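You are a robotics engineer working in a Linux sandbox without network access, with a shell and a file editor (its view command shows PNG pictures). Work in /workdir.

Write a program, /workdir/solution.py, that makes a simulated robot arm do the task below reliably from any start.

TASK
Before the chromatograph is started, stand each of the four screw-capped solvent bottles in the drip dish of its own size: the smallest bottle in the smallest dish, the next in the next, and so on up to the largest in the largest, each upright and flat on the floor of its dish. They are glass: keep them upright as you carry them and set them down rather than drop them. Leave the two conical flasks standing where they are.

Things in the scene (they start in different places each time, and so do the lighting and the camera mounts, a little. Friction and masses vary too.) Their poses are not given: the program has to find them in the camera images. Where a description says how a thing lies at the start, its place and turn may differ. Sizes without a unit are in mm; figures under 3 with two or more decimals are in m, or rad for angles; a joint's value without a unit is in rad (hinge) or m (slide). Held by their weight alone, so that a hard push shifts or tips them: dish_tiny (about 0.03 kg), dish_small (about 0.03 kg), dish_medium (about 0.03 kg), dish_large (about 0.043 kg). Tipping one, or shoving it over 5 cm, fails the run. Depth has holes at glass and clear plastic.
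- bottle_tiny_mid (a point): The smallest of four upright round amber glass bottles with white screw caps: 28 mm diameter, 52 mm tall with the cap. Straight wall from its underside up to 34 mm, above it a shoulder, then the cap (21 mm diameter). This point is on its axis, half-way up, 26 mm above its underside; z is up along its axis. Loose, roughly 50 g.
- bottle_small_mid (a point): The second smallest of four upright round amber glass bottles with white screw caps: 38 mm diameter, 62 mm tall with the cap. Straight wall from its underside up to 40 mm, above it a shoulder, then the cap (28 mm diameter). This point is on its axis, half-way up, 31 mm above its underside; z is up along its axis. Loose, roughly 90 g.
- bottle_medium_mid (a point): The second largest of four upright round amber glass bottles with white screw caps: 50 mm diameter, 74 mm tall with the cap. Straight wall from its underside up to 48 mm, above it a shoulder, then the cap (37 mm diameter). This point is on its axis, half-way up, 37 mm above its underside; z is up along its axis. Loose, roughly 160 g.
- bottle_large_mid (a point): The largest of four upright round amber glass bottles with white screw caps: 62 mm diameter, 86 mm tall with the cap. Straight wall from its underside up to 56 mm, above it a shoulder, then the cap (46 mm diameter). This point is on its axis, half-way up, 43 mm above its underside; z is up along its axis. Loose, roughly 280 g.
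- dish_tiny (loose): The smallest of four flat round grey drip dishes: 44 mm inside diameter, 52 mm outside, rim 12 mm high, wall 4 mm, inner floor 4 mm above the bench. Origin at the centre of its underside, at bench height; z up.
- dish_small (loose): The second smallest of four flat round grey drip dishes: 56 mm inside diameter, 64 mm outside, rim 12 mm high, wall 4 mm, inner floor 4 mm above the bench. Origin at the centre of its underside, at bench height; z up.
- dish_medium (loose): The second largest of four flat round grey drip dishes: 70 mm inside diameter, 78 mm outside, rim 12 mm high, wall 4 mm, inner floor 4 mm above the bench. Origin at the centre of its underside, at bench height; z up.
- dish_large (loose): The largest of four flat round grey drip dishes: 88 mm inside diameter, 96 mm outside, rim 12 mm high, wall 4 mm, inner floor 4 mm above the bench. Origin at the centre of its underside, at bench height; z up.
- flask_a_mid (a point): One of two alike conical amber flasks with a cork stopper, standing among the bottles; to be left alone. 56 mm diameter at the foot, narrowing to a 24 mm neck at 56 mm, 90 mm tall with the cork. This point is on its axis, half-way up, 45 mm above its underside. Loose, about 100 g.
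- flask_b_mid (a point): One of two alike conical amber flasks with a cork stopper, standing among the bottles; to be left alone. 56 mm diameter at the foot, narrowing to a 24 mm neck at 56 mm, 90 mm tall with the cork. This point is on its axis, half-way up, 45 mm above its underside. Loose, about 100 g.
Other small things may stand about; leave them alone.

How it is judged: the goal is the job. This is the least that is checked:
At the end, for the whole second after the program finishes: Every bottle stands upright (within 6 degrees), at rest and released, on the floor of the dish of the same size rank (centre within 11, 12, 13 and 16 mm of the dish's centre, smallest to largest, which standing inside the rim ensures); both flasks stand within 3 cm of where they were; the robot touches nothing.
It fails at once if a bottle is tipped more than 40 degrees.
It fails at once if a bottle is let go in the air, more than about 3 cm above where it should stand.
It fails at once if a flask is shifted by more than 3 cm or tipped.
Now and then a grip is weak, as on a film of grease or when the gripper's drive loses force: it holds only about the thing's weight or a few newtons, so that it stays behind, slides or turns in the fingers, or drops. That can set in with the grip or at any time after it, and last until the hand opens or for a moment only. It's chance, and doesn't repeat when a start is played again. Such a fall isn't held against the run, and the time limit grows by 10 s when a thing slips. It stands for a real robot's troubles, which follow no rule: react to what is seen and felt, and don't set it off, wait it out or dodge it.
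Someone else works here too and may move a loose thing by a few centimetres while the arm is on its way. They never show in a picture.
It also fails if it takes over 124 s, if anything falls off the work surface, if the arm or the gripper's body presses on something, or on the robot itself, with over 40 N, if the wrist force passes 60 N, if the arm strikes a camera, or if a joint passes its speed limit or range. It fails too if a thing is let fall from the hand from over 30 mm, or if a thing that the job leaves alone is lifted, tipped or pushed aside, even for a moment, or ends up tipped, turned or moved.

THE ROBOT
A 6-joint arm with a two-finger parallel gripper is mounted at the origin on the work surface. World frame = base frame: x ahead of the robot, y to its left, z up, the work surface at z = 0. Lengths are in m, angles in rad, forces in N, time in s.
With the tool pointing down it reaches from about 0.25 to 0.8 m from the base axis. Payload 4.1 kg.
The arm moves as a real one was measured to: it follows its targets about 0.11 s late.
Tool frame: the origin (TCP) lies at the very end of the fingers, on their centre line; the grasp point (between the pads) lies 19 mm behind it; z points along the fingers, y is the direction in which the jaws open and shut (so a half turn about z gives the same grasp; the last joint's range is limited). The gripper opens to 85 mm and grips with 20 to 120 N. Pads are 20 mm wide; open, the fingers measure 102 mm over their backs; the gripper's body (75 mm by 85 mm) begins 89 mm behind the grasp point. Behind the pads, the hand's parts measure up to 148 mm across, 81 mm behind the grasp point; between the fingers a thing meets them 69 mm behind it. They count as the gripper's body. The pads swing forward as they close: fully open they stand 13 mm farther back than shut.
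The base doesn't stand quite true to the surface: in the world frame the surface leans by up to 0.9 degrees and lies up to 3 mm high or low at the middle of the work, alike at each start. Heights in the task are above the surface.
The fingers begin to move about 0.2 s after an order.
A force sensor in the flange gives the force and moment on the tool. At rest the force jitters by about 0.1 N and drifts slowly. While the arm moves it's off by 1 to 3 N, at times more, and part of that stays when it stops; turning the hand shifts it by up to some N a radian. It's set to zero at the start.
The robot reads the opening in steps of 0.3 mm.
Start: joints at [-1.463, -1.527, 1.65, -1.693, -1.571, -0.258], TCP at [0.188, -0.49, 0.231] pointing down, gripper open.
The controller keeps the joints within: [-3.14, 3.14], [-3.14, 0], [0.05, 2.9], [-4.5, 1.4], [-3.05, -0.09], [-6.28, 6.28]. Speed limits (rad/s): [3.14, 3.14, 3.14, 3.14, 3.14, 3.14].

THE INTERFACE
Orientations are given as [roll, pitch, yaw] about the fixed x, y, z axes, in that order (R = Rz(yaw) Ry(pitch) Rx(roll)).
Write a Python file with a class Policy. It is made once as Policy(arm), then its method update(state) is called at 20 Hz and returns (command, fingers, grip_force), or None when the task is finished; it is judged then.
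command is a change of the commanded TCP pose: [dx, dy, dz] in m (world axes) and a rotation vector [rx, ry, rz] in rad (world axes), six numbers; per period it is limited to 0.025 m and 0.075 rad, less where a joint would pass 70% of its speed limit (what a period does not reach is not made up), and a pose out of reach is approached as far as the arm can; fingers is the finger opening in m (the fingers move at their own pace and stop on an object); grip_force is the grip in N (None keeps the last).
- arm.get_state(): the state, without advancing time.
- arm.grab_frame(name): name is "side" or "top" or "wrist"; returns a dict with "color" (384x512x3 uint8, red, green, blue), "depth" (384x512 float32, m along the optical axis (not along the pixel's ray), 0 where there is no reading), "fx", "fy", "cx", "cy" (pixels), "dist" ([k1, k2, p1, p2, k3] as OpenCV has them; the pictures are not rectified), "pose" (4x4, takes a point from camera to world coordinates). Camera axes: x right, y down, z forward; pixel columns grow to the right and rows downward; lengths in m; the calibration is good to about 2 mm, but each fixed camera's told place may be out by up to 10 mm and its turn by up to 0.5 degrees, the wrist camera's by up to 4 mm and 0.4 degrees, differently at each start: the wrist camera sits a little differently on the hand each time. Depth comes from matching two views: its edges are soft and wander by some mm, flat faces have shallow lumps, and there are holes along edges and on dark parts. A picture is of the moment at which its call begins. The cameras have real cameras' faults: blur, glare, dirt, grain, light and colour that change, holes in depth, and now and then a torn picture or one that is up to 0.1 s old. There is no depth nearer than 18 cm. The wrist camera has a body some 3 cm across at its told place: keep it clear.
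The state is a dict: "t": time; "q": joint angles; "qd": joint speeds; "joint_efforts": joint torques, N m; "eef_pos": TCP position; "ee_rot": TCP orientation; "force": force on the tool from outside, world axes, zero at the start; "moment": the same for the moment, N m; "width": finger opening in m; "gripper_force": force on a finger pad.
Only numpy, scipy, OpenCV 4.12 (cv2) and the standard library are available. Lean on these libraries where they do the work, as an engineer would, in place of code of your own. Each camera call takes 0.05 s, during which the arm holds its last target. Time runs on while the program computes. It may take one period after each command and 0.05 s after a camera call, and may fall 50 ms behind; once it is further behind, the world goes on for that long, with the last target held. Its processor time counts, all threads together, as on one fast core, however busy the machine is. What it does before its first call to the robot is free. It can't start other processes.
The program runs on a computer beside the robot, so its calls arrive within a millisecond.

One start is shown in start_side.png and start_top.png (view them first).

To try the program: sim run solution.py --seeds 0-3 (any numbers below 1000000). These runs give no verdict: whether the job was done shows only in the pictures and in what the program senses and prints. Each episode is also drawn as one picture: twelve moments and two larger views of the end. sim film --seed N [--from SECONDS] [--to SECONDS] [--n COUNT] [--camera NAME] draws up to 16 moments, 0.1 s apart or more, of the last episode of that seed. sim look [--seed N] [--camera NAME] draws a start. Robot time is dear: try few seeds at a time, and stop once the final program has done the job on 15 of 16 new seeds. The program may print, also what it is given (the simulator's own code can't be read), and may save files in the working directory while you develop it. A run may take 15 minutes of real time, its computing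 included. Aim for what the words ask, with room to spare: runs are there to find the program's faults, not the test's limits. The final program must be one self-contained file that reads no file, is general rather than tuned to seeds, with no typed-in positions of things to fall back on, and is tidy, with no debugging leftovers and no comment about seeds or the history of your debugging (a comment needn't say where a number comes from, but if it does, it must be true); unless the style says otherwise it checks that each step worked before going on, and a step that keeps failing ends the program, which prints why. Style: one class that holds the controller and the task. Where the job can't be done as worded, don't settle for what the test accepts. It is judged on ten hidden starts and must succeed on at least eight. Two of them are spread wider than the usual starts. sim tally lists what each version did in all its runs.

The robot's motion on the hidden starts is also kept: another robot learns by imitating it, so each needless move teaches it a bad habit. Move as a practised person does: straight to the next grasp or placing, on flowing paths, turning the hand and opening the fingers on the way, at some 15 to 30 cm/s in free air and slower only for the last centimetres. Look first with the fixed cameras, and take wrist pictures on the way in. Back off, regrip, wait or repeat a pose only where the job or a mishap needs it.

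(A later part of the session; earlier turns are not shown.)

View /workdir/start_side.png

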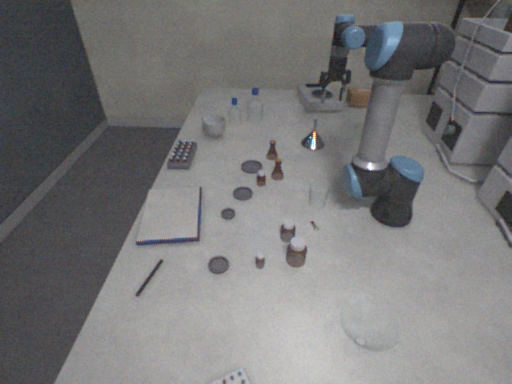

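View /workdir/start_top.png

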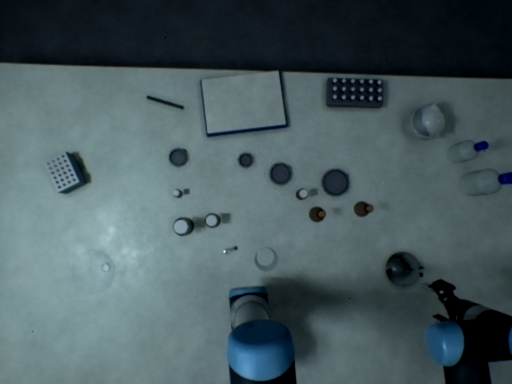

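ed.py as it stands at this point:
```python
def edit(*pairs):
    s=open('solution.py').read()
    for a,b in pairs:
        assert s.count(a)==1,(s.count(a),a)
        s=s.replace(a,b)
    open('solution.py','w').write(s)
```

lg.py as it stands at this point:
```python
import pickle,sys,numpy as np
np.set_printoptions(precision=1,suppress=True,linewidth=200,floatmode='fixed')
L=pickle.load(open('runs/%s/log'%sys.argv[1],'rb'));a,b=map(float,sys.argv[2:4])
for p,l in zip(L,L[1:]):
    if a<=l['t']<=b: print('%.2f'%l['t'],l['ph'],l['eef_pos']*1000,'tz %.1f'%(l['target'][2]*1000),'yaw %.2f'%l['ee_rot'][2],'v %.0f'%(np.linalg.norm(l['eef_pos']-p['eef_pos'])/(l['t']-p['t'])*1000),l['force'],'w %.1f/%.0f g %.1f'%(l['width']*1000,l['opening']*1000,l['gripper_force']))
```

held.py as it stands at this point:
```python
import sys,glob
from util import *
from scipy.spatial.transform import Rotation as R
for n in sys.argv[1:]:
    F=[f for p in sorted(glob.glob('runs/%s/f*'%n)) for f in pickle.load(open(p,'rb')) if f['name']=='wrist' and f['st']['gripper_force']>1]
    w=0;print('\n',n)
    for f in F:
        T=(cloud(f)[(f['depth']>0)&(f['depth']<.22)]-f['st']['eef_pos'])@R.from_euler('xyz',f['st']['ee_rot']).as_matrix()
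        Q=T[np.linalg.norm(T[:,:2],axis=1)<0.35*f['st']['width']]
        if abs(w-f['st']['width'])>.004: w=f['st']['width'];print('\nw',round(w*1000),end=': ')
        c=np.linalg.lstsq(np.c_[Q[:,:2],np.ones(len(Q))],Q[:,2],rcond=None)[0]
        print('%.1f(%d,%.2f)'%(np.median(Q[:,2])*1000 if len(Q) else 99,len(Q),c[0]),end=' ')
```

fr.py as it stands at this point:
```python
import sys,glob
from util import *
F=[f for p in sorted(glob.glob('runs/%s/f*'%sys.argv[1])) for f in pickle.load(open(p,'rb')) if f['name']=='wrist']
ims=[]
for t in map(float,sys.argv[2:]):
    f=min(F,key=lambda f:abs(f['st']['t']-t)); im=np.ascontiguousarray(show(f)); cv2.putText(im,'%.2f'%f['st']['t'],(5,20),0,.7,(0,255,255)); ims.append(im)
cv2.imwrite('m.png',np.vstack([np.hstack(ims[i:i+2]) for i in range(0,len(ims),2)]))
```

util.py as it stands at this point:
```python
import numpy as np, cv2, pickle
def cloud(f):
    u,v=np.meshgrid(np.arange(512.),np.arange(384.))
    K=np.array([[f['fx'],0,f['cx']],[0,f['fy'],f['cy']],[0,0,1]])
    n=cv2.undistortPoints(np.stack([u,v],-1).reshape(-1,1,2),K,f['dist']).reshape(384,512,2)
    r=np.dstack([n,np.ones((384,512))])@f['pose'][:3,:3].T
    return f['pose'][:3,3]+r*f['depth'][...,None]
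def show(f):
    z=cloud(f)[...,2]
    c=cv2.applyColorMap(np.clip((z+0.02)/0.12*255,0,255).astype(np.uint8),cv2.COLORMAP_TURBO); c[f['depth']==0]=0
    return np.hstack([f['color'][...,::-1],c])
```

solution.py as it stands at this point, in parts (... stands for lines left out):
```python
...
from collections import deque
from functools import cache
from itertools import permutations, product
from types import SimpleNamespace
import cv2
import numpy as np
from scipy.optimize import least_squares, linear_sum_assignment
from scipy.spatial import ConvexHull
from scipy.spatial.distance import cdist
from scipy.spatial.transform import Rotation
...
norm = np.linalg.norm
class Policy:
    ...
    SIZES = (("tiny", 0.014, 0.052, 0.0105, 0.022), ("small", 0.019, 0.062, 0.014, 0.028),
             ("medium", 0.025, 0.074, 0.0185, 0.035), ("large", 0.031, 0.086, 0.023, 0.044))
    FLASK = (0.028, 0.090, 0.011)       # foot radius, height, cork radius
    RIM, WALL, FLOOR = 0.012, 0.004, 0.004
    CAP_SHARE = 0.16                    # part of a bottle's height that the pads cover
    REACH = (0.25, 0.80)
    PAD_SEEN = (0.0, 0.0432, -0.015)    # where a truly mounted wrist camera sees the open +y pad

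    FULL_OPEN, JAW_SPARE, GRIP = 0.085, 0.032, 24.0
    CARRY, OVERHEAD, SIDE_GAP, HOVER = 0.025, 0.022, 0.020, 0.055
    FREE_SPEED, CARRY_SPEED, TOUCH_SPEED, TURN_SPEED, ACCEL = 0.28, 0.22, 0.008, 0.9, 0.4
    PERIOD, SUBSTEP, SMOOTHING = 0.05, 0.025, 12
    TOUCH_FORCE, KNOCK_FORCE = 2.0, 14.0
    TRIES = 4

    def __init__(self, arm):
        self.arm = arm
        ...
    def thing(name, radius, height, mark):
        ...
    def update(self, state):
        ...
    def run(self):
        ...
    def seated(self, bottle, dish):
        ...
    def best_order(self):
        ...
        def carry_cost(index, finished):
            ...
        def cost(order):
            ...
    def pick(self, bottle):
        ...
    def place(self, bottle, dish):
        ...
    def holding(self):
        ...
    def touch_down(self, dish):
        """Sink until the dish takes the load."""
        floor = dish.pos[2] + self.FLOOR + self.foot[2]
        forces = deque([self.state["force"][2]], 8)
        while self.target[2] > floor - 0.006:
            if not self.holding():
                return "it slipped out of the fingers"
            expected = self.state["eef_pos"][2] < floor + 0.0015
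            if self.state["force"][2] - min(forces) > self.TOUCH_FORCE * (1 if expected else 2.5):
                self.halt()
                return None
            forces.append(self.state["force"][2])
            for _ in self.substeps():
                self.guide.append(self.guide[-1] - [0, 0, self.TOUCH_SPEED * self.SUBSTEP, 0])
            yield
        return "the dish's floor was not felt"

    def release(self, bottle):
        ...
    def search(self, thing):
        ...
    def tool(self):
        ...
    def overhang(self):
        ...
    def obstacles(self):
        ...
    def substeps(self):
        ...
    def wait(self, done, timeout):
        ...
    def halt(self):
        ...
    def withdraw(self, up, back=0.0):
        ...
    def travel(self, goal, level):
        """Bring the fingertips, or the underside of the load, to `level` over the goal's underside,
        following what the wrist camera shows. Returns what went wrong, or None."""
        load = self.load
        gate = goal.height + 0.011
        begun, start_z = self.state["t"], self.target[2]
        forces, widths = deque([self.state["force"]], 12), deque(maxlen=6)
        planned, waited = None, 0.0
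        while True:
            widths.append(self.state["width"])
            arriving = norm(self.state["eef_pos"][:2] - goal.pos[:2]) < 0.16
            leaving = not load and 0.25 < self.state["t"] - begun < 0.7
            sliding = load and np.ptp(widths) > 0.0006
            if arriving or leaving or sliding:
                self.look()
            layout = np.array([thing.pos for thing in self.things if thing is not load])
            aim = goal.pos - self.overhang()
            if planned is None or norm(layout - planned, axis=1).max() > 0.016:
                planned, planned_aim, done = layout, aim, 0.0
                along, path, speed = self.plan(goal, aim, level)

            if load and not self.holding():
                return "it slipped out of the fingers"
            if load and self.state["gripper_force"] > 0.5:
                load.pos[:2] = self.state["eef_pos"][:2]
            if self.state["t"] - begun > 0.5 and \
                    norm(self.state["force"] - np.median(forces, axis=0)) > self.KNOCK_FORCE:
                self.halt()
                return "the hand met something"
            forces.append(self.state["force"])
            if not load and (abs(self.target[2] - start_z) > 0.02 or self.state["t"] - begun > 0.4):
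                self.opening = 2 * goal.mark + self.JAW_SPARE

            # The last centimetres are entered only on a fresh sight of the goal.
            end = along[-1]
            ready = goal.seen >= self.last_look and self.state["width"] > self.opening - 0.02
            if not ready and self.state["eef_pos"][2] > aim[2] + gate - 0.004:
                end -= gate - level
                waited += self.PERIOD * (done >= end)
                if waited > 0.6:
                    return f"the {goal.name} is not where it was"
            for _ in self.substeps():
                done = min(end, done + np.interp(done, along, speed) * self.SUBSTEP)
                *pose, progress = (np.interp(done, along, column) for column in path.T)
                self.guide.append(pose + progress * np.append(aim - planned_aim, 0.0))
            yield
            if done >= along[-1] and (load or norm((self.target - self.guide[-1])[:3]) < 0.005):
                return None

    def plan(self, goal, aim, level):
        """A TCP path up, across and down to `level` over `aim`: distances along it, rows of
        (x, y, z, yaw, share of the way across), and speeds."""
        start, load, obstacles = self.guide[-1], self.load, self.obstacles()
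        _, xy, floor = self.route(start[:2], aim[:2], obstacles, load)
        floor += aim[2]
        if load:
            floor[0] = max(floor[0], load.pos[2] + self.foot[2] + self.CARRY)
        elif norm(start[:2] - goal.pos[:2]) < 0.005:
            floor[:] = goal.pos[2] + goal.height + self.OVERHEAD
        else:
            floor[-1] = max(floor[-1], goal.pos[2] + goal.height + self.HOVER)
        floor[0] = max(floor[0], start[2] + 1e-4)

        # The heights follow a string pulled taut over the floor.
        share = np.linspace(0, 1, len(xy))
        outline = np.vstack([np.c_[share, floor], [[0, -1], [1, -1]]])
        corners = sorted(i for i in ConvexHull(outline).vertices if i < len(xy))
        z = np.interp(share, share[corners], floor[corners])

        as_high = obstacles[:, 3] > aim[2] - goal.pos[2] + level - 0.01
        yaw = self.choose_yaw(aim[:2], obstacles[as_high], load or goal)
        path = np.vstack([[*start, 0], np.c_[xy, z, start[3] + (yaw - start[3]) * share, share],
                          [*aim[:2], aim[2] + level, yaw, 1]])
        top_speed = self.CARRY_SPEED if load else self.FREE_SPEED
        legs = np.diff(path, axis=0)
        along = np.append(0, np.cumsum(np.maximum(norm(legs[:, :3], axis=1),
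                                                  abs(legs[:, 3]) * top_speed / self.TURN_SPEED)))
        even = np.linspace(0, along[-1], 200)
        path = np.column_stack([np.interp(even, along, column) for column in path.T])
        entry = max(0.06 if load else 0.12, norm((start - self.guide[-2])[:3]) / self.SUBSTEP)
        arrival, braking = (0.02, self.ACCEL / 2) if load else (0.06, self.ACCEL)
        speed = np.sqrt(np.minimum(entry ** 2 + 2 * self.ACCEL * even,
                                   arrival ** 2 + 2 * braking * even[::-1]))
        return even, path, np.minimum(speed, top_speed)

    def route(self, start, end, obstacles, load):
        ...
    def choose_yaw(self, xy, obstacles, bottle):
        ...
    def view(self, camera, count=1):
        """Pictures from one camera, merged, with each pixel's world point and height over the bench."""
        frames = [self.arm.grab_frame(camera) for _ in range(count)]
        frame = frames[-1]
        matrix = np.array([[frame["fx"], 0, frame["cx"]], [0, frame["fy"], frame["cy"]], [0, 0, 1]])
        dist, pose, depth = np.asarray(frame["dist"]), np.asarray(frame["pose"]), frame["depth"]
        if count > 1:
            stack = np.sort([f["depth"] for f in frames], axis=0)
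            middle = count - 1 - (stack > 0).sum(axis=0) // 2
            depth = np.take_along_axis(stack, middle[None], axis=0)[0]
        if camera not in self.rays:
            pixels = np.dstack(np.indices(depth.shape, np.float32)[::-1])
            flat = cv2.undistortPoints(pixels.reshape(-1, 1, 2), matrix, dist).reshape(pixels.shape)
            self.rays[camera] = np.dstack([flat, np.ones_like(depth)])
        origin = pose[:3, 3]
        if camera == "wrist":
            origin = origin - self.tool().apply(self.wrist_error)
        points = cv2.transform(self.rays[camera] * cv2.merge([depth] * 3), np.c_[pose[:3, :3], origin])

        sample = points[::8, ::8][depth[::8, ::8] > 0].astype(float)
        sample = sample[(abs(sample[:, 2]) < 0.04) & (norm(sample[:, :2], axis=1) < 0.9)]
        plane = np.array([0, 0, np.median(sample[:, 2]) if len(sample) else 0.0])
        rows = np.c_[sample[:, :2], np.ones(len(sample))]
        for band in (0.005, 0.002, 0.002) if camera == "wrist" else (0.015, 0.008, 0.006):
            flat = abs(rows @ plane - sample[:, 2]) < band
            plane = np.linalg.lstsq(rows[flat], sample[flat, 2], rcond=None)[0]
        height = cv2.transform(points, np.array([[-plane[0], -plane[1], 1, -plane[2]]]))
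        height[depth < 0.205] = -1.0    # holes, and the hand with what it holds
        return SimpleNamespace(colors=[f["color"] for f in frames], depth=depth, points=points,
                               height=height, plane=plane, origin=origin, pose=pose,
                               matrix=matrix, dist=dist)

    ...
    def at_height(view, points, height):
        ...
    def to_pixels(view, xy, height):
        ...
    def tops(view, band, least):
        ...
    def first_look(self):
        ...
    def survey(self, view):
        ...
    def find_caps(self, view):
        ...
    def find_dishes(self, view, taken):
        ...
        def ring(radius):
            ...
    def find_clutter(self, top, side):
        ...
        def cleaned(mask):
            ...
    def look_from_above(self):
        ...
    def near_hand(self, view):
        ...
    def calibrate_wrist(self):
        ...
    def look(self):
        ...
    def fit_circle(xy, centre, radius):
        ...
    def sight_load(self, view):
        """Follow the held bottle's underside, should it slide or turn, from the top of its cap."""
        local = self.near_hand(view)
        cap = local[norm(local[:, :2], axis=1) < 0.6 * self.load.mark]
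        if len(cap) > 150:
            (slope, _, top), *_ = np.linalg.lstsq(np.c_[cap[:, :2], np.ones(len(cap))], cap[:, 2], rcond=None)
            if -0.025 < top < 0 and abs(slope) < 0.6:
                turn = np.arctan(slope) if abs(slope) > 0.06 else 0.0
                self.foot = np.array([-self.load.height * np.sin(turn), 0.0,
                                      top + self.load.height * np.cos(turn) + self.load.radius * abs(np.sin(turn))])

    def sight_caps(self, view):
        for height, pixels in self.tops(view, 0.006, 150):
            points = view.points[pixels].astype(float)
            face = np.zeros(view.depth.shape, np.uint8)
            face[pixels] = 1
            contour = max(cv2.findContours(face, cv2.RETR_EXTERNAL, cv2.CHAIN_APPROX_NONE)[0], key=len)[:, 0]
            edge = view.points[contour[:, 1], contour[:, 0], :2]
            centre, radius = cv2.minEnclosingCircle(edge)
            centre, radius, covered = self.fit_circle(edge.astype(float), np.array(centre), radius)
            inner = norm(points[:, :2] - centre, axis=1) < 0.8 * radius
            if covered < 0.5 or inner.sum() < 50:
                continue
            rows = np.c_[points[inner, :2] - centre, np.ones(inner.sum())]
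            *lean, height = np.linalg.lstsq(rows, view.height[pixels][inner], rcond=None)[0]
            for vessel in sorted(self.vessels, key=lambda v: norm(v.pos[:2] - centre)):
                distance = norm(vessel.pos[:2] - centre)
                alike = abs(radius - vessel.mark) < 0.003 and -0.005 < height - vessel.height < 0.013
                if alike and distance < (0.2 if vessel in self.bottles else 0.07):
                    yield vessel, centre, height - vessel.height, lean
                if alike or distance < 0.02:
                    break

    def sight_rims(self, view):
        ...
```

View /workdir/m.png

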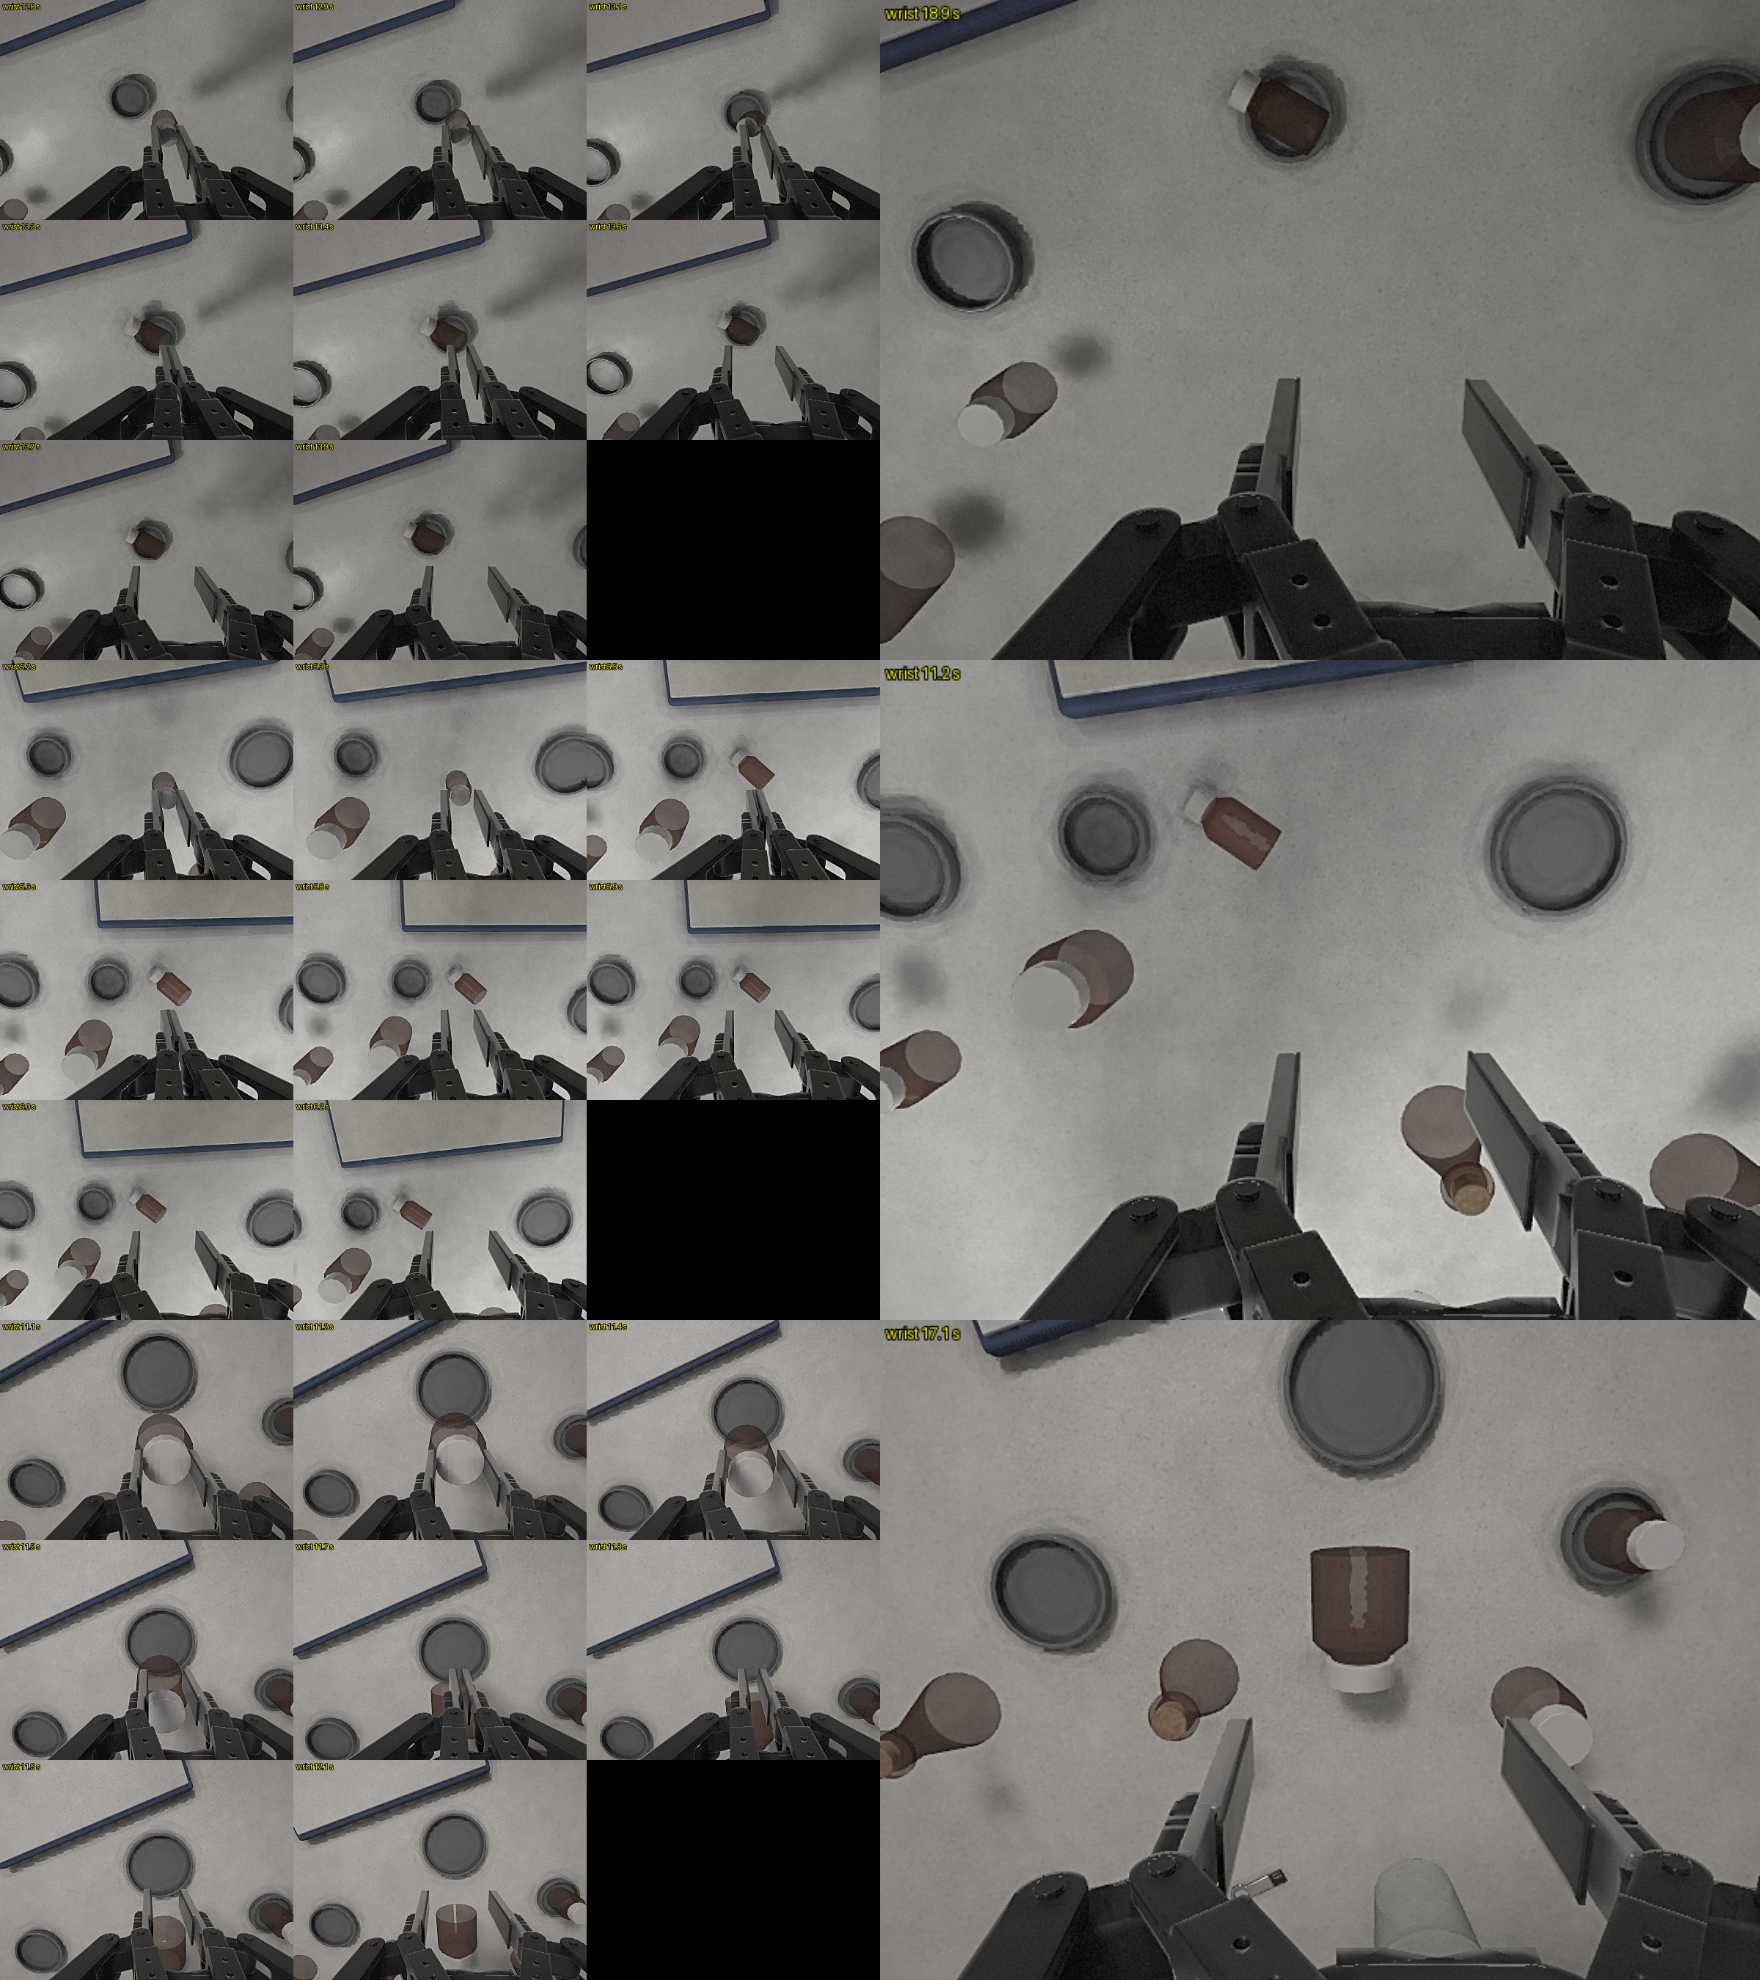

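```bash
cd /workdir; python3 - <<'E'
from ed import edit
edit(("        top_speed = self.CARRY_SPEED if load else self.FREE_SPEED\n",
"""        top_speed = self.FREE_SPEED
        if load:    # narrow bottles topple more easily, so they travel more slowly
            top_speed = self.CARRY_SPEED * np.sqrt(load.radius / self.bottles[-1].radius)
"""),("0.28, 0.22, 0.008","0.27, 0.24, 0.008"))
E
cat > inj.txt <<'E'

Logged=Policy
class Policy(Logged):
    """fault injection: first set-down of two bottles lands on the rim"""
    did=set(); off=np.zeros(3)
    def place(s,b,d):
        s.off=np.zeros(3)
        if b.name not in s.did and len(s.did)<2 and 'tiny' not in b.name:
            s.off[len(s.did)]=d.radius-s.WALL-b.radius+0.005; s.did.add(b.name); print('INJ rim',b.name,round(s.state['t'],2))
        else: print('place',b.name,round(s.state['t'],2),b.lean.round(2),round(b.rise,4))
        return (yield from super().place(b,d))
    def overhang(s): return super().overhang()-(s.off+[0,0,0.007*s.off.any()] if s.load else 0)
E
cat solution.py wrap.txt inj.txt > inj.py; sim run inj.py --seeds 5-6
```

```text
seed 5: ran (34.78 s, 0.33 s of it while the program computed)
  peaks (forces smoothed over 0.04 s; joint_speed as a share of its limit): {'wrist_N': 12.0, 'joint_speed': 0.27}
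  printed:
    INJ rim medium bottle 3.38
    place medium bottle 6.93 [ 0. -0.] 0.0044
    place tiny bottle 10.23 [ 0. -0.] 0.0004
    INJ rim small bottle 15.83
    place small bottle 19.88 [0.03 0.26] 0.0071
    place large bottle 23.53 [ 0. -0.] 0.0005
    place small bottle 28.03 [-0.02  0.24] 0.0069
    place small bottle 31.23 [-0.03  0.23] 0.007
    Stopped: the small bottle is not in its dish after 4 tries
    runs/13310 cam [2.3 2.1 2.8] | off/rise [(0.7, 4.4), (1.7, 7.0), (0.8, 4.0), (0.1, 4.3)]
seed 6: ran (19.43 s, 0.28 s of it while the program computed)
  peaks (forces smoothed over 0.04 s; joint_speed as a share of its limit): {'wrist_N': 5.15, 'joint_speed': 0.19}
  printed:
    place tiny bottle 2.43 [ 0.01 -0.  ] -0.0002
    INJ rim small bottle 10.18
    small bottle: the fingers did not close on the cap
    small bottle: the fingers did not close on the cap
    small bottle: the fingers did not close on the cap
    Stopped: the small bottle is not in its dish after 4 tries
    runs/64249 cam [-0.2  1.6 -3.2] | off/rise [(1.2, 3.8), (14.5, 4.0), (292.5, -0.4), (245.6, 0.0)]
seed 5 drawn, picture: /workdir/pics/film_31_5.png
seed 6 drawn, picture: /workdir/pics/film_31_6.png
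2 run
```

```bash
cd /workdir; python3 lg.py 64249 11.6 15 | awk 'NR%2'; echo; python3 lg.py 13310 19.6 21.6 | awk 'NR%2'; python3 held.py 13310; python3 fr.py 64249 12.6 13.2 13.6 14.8; cp m.png m2.png; python3 fr.py 13310 19.2 20.3 20.7 27.2; python3 -c "
import cv2,numpy as np
cv2.imwrite('m.png',np.vstack([cv2.imread('m2.png'),cv2.imread('m.png')]))"
```

View /workdir/m.png

```text
11.63 place/place/travel [620.7 283.7  74.6] tz 65.5 yaw 0.43 v 72 [-5.4 -2.9 -0.5] w 25.7/0 g 24.9
11.73 place/place/touch_down [623.1 283.7  69.3] tz 62.3 yaw 0.43 v 64 [-5.1 -1.3 -0.9] w 25.7/0 g 24.9
11.83 place/place/touch_down [623.5 283.6  64.1] tz 60.7 yaw 0.43 v 45 [-5.1 -2.3 -1.3] w 25.7/0 g 24.9
11.93 place/place/touch_down [623.6 283.6  61.5] tz 59.8 yaw 0.43 v 22 [-5.3 -2.6 -0.7] w 25.7/0 g 24.9
12.03 place/place/touch_down [623.7 283.7  60.2] tz 59.0 yaw 0.43 v 11 [-5.9 -1.6 -0.5] w 25.7/0 g 24.9
12.13 place/place/release/wait [623.9 283.7  59.8] tz 59.9 yaw 0.43 v 4 [-7.4 -2.7  6.5] w 25.7/60 g 25.4
12.28 place/place/release/wait [623.8 283.7  59.9] tz 59.9 yaw 0.43 v 1 [-6.1 -2.7  0.7] w 25.7/60 g 25.0
12.38 pick/travel [623.7 283.7  59.9] tz 61.4 yaw 0.43 v 0 [-6.4 -2.8  0.9] w 39.1/60 g 0.1
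12.53 pick/travel [623.6 283.7  60.5] tz 73.1 yaw 0.43 v 11 [-5.4 -3.1  0.6] w 59.6/60 g 0.0
12.68 pick/travel [623.5 283.6  67.7] tz 80.0 yaw 0.43 v 64 [-5.8 -2.8 -1.6] w 59.9/60 g 0.0
12.83 pick/travel [624.0 283.7  78.2] tz 74.7 yaw 0.43 v 39 [-5.7 -1.7  0.2] w 59.9/60 g 0.0
12.98 pick/travel [623.8 283.7  76.3] tz 75.3 yaw 0.43 v 22 [-5.4 -2.0 -0.2] w 59.9/60 g 0.0
13.13 pick/travel [623.7 283.7  74.9] tz 70.5 yaw 0.43 v 1 [-5.3 -2.4 -0.6] w 59.9/60 g 0.0
13.28 pick/travel [624.0 283.8  73.9] tz 61.3 yaw 0.43 v 31 [-5.4 -3.3  1.2] w 59.9/60 g 0.0
13.43 pick/wait [623.7 283.7  64.6] tz 59.8 yaw 0.43 v 50 [-5.9 -2.2  0.1] w 59.9/0 g 0.0
13.58 pick/wait [623.7 283.7  61.0] tz 59.6 yaw 0.43 v 15 [-5.6 -2.8  0.9] w 59.9/0 g 0.0
13.68 pick/wait [623.7 283.7  59.8] tz 59.6 yaw 0.43 v 8 [-5.5 -3.1  0.5] w 46.5/0 g 0.0
13.78 pick/wait [623.7 283.7  59.6] tz 59.6 yaw 0.43 v 1 [-5.5 -2.9  0.6] w 31.6/0 g 0.0
13.88 pick/release [623.7 283.7  59.6] tz 59.6 yaw 0.43 v 0 [-5.3 -2.8  0.7] w 16.7/60 g 0.0
14.03 pick/release/wait [623.7 283.7  59.6] tz 59.6 yaw 0.43 v 0 [-5.5 -2.8  0.7] w 0.0/60 g 0.0
14.13 pick/release/wait [623.7 283.7  59.6] tz 59.6 yaw 0.43 v 0 [-5.6 -2.9  0.7] w 5.9/60 g 0.0
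14.23 pick/release/wait [623.7 283.7  59.6] tz 59.6 yaw 0.43 v 0 [-5.4 -2.9  0.6] w 20.8/60 g 0.0
14.33 pick/travel [623.7 283.7  59.6] tz 61.2 yaw 0.43 v 0 [-5.4 -2.9  0.6] w 36.0/60 g 0.0
14.48 pick/travel [623.6 283.7  60.2] tz 72.8 yaw 0.43 v 11 [-5.4 -2.7  0.0] w 58.3/60 g 0.0
14.63 pick/travel [623.5 283.6  67.5] tz 79.8 yaw 0.43 v 64 [-5.0 -2.2 -1.3] w 59.9/60 g 0.0
14.78 pick/travel [624.0 283.7  78.0] tz 74.7 yaw 0.43 v 40 [-5.4 -2.0  0.8] w 59.9/60 g 0.0
14.93 pick/travel [623.8 283.7  76.2] tz 71.4 yaw 0.43 v 22 [-5.3 -2.1  0.5] w 59.9/60 g 0.0

19.63 pick/wait [581.2 147.8  56.0] tz 54.5 yaw 0.27 v 18 [-0.3 -2.8  0.5] w 59.9/0 g 0.0
19.73 pick/wait [581.1 147.6  54.8] tz 54.5 yaw 0.27 v 10 [-0.5 -3.0  1.2] w 46.5/0 g 0.0
19.83 pick/wait [581.2 147.6  54.5] tz 54.5 yaw 0.27 v 1 [-0.7 -3.2  0.8] w 31.6/0 g 0.0
19.98 place/place/travel [581.4 147.6  54.7] tz 57.8 yaw 0.27 v 1 [-1.1 -3.6  2.9] w 26.5/0 g 24.8
20.13 place/place/travel [581.1 147.6  57.0] tz 68.8 yaw 0.27 v 20 [-0.7 -2.8 -1.1] w 26.5/0 g 24.5
20.28 place/place/travel [581.1 147.6  66.4] tz 74.3 yaw 0.27 v 73 [-1.2 -4.0 -1.6] w 26.5/0 g 24.5
20.43 place/place/travel [579.3 147.9  73.3] tz 66.8 yaw 0.26 v 42 [-0.9 -3.9 -0.3] w 26.5/0 g 24.5
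20.58 place/place/travel [576.7 148.2  68.4] tz 58.7 yaw 0.25 v 50 [-1.1 -3.2 -0.5] w 26.5/0 g 24.5
20.68 place/place/touch_down [576.3 148.3  62.5] tz 55.9 yaw 0.25 v 65 [-1.6 -3.6 -0.7] w 26.5/0 g 24.5
20.78 place/place/touch_down [576.3 148.3  57.6] tz 54.6 yaw 0.25 v 40 [-1.4 -3.3 -1.4] w 26.5/0 g 24.5
20.88 place/place/touch_down [576.5 148.4  55.3] tz 53.9 yaw 0.25 v 19 [-1.3 -4.4 -0.4] w 26.5/0 g 24.5
20.98 place/place/release [576.9 148.4  54.6] tz 54.6 yaw 0.25 v 7 [-1.5 -3.3  6.2] w 26.5/60 g 25.0
21.13 place/place/release/wait [577.0 148.5  54.7] tz 54.6 yaw 0.25 v 2 [-1.0 -3.9  3.3] w 26.5/60 g 24.8
21.23 place/place/release/wait [576.9 148.4  54.6] tz 54.6 yaw 0.25 v 3 [-0.4 -4.0  0.8] w 32.4/60 g 0.0
21.33 pick/travel [576.8 148.4  54.6] tz 57.3 yaw 0.25 v 0 [-0.5 -3.7  1.1] w 47.3/60 g 0.0
21.43 pick/travel [576.7 148.4  55.8] tz 65.2 yaw 0.25 v 19 [-0.5 -3.4  0.1] w 59.6/60 g 0.0
21.53 pick/travel [576.7 148.4  61.0] tz 79.8 yaw 0.25 v 65 [-1.4 -3.5 -1.5] w 59.9/60 g 0.0

 13310

w 35: -10.7(1762,0.00) -10.7(1763,0.00) -10.8(1766,-0.00) -10.7(1768,-0.00) -10.7(1764,-0.01) -10.7(1763,-0.00) -10.6(1761,0.00) -10.5(1759,-0.01) -10.5(1743,0.00) -10.5(1763,-0.00) -10.5(1766,0.00) -10.5(1758,-0.00) 
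w 18: -6.1(371,-0.00) -6.2(414,-0.00) -6.0(395,0.00) -6.1(409,0.00) -6.0(401,0.00) -6.0(394,-0.02) -6.0(380,-0.02) -6.0(381,-0.02) 
w 26: -8.0(933,-0.00) -7.9(945,-0.00) -7.9(940,0.01) -8.0(945,0.01) -7.9(974,0.01) -7.8(961,0.01) -7.6(953,-0.01) -7.6(945,-0.02) -7.6(959,-0.01) -8.0(931,-0.11) -7.9(925,-0.10) -7.9(937,-0.10) -7.9(924,-0.10) -7.8(919,-0.09) 
w 44: -13.6(2903,0.00) -13.6(2920,0.01) -13.6(2915,0.01) -13.6(2907,0.01) -13.6(2915,0.00) -13.5(2901,0.01) -13.6(2902,0.00) 
w 26: -8.3(947,-0.03) -8.3(944,-0.02) -8.3(948,-0.03) -8.5(941,-0.04) -8.3(942,-0.03) -8.5(943,-0.02) -8.4(949,-0.03) -8.4(951,-0.03) -8.4(935,-0.04) -8.4(948,-0.02)
```

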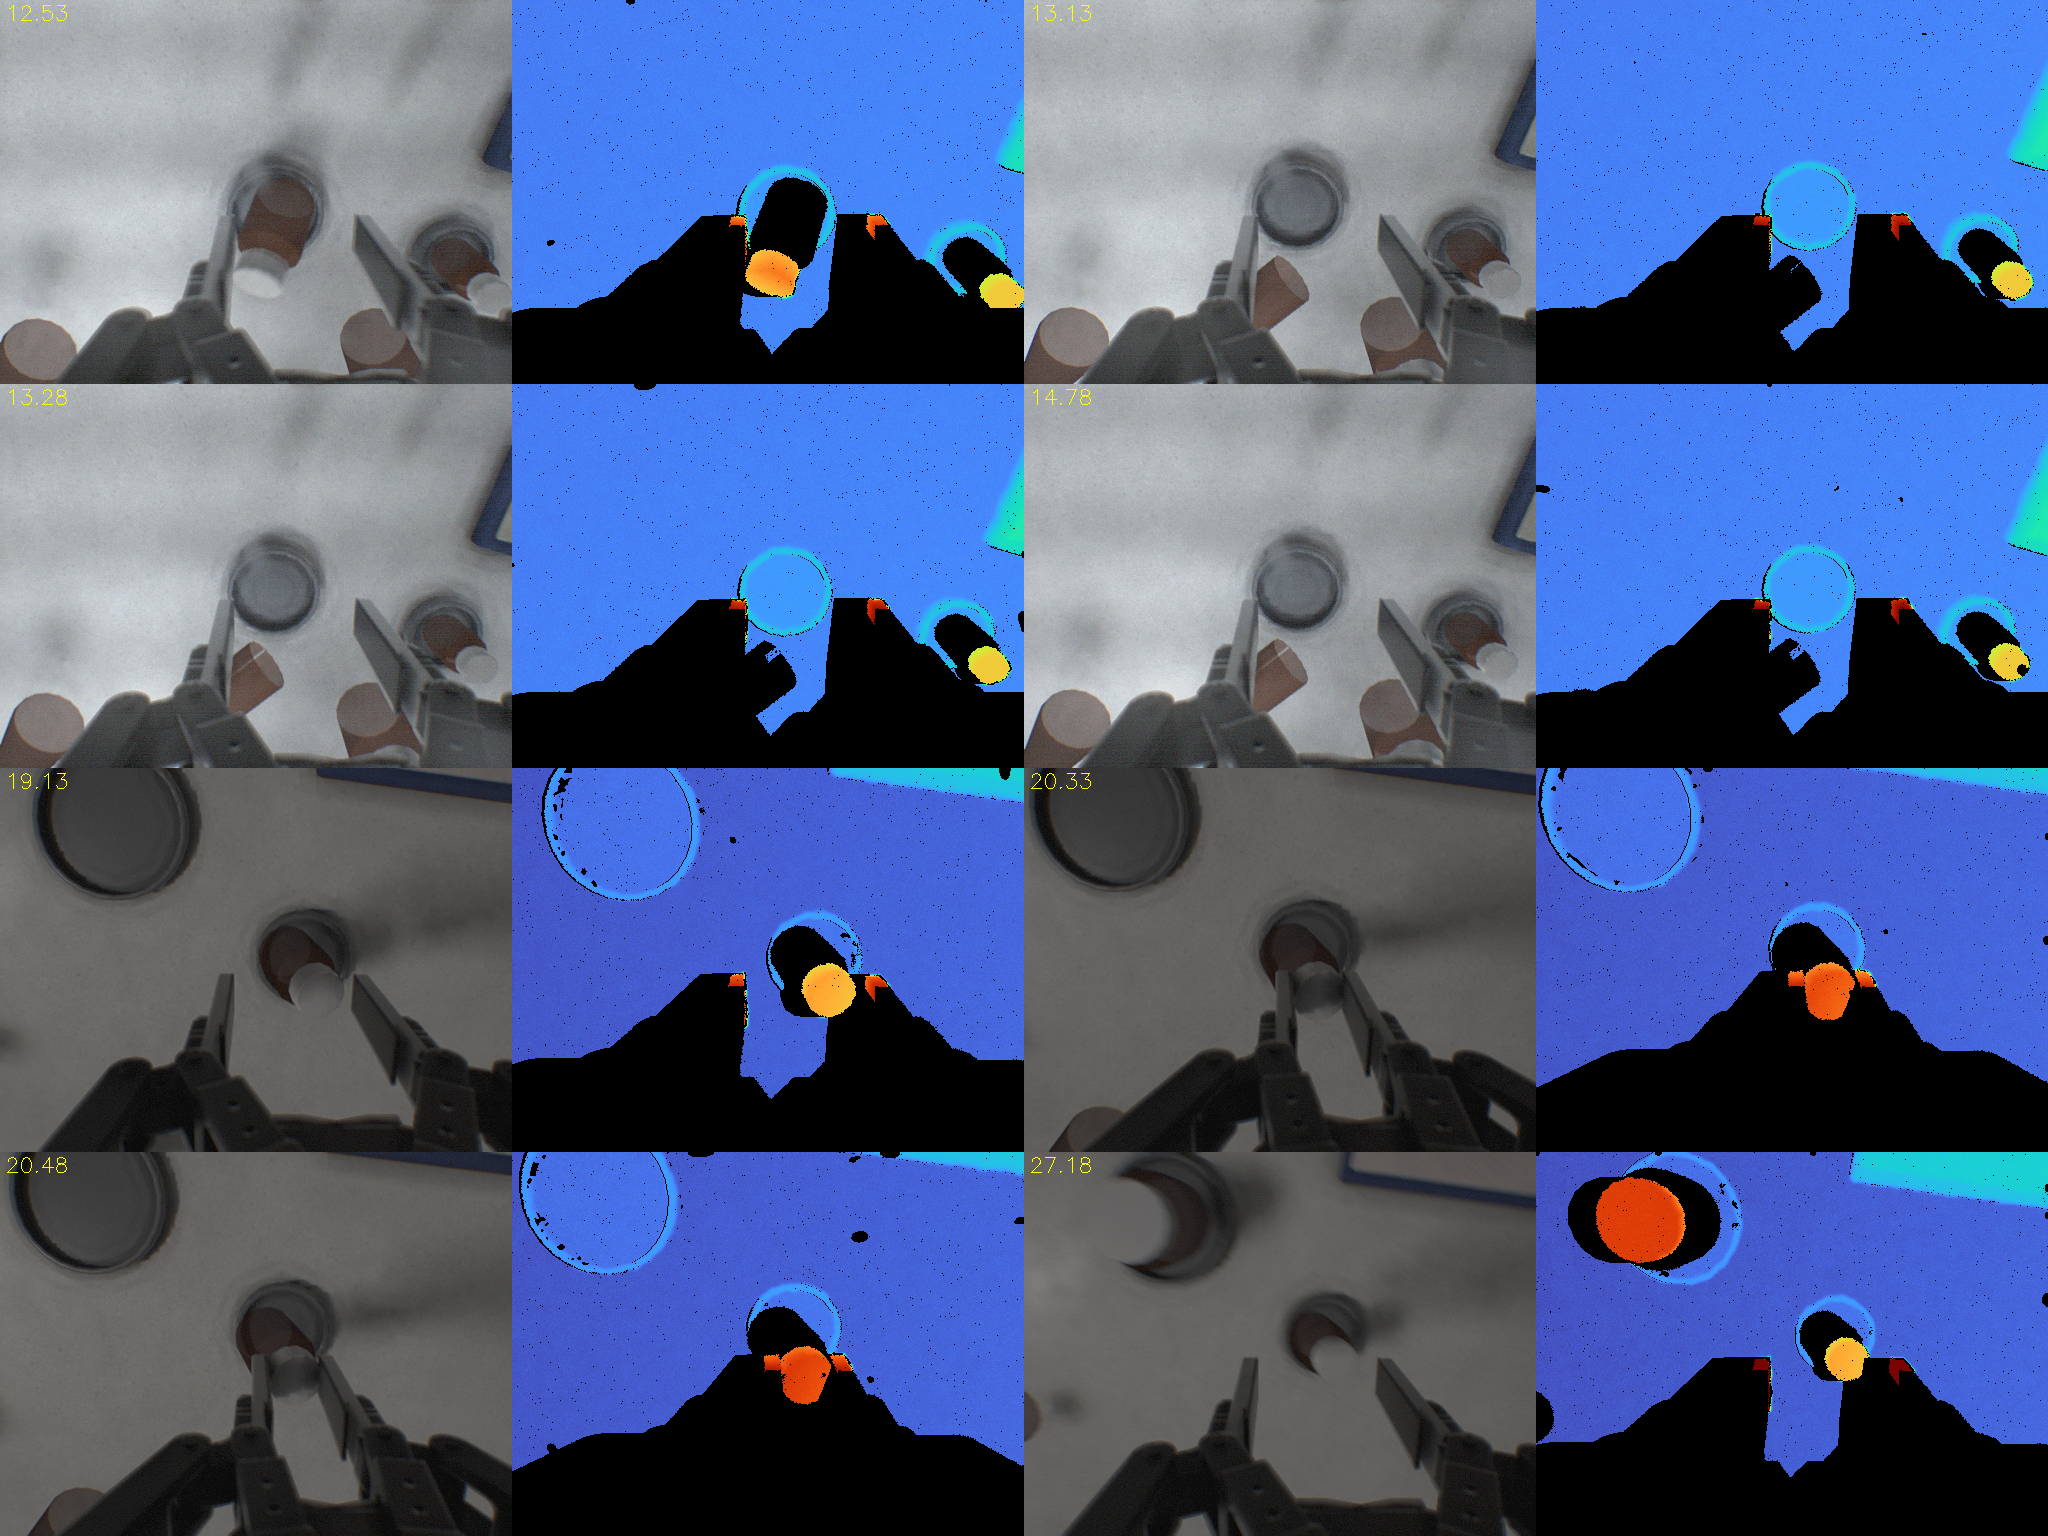

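```bash
cd /workdir; python3 - <<'E'
from ed import edit
s=open('solution.py').read()
def between(a,b): return s[s.index(a):s.index(b)]
edit((between("            (slope, _, top), *_","    def sight_caps("),'''            *slope, top = np.linalg.lstsq(np.c_[cap[:, :2], np.ones(len(cap))], cap[:, 2], rcond=None)[0]
            if -0.025 < top < 0 and norm(slope) < 0.6:
                axis = np.append(np.where(np.abs(slope) > 0.07, np.negative(slope), 0.0), 1.0)
                axis /= norm(axis)
                self.foot = self.load.height * axis + [0, 0, top + self.load.radius * norm(axis[:2])]

'''),
("        height[depth < 0.205] = -1.0    # holes, and the hand with what it holds\n","        height[depth == 0] = -1.0\n"),
("if alike and distance < (","if alike and vessel is not self.load and distance < ("),
("planned, waited = None, 0.0","planned, waited, entered = None, 0.0, False"),
('''            if not ready and self.state["eef_pos"][2] > aim[2] + gate - 0.004:
''','''            entered = done > end - gate + level and \\
                (entered or ready and self.state["eef_pos"][2] < aim[2] + gate)
            if not (ready or entered):
'''),
('''            expected = self.state["eef_pos"][2] < floor + 0.0015
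''','''            above = self.state["eef_pos"][2] - floor
'''),
('''(1 if expected else 2.5):
                self.halt()
                return None''','''(1 if above < 0.0015 else 2.5):
                self.halt()
                return "it met the dish's rim" if above > 0.005 else None'''),
)
E
cat > sl.py <<'E'
import glob,pickle
from solution import *
from util import cloud
np.set_printoptions(precision=3,suppress=True)
S={}
for n in glob.glob('runs/*'):
    if n[5:] in('13310','64249','55859'): continue
    for f in [f for p in glob.glob(n+'/f*') for f in pickle.load(open(p,'rb')) if f['name']=='wrist' and f['st']['gripper_force']>1]:
        T=(cloud(f)[(f['depth']>0)&(f['depth']<.22)]-f['st']['eef_pos'])@Rotation.from_euler('xyz',f['st']['ee_rot']).as_matrix()
        m=min((.0105,.014,.0185,.023),key=lambda m:abs(2*m-.003-f['st']['width']));Q=T[norm(T[:,:2],axis=1)<.6*m]
        S.setdefault(m,[]).append(np.linalg.lstsq(np.c_[Q[:,:2],np.ones(len(Q))],Q[:,2],rcond=None)[0][:2])
for m in S: print(m,len(S[m]),np.std(S[m],0),np.abs(S[m]).max(0))
E
python3 sl.py
cat > inj.txt <<'E'

Logged=Policy
class Policy(Logged):
    """fault injection: one rim contact that must be refused, one bottle left leaning on the rim"""
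    did=set(); off=np.zeros(3)
    def place(s,b,d):
        s.off=np.zeros(3)
        if b.name not in s.did and b.name[0] in 'sl':
            s.off[1]=d.radius-s.WALL-b.radius+0.005; s.did.add(b.name); print('INJ rim',b.name,round(s.state['t'],2))
        else: print('place',b.name,round(s.state['t'],2),b.lean.round(2),round(b.rise,4))
        return (yield from super().place(b,d))
    def touch_down(s,d):
        if s.off.any() and d.name[0]=='s': d=SimpleNamespace(pos=d.pos+[0,0,.008])
        r=yield from super().touch_down(d); s.off=np.zeros(3); return r
    def overhang(s): return super().overhang()-(s.off+[0,0,0.007*s.off.any()*(s.load.name[0]=='s')] if s.load else 0)
E
cat solution.py wrap.txt inj.txt > inj.py; sim run inj.py --seeds 5
```

```text
0.0105 72 [0.025 0.016] [0.091 0.045]
0.0185 78 [0.007 0.004] [0.023 0.019]
0.023 74 [0.006 0.005] [0.013 0.015]
0.014 73 [0.012 0.008] [0.026 0.024]
seed 5: ran (27.71 s, 0.31 s of it while the program computed)
  peaks (forces smoothed over 0.04 s; joint_speed as a share of its limit): {'wrist_N': 27.25, 'joint_speed': 0.28}
  printed:
    place medium bottle 3.38 [-0. -0.] 0.0004
    place tiny bottle 7.67 [0.   0.01] 0.0004
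    INJ rim small bottle 13.28
    place small bottle 16.48 [0. 0.] 0.0044
    INJ rim large bottle 20.18
    large bottle: it met the dish's rim
    All four bottles stand in their dishes.
    runs/13310 cam [2.3 2.1 2.8] | off/rise [(0.5, 4.5), (1.3, 4.3), (1.0, 4.4), (0.9, 4.5)]
seed 5 drawn, picture: /workdir/pics/film_32_5.png
1 run
```

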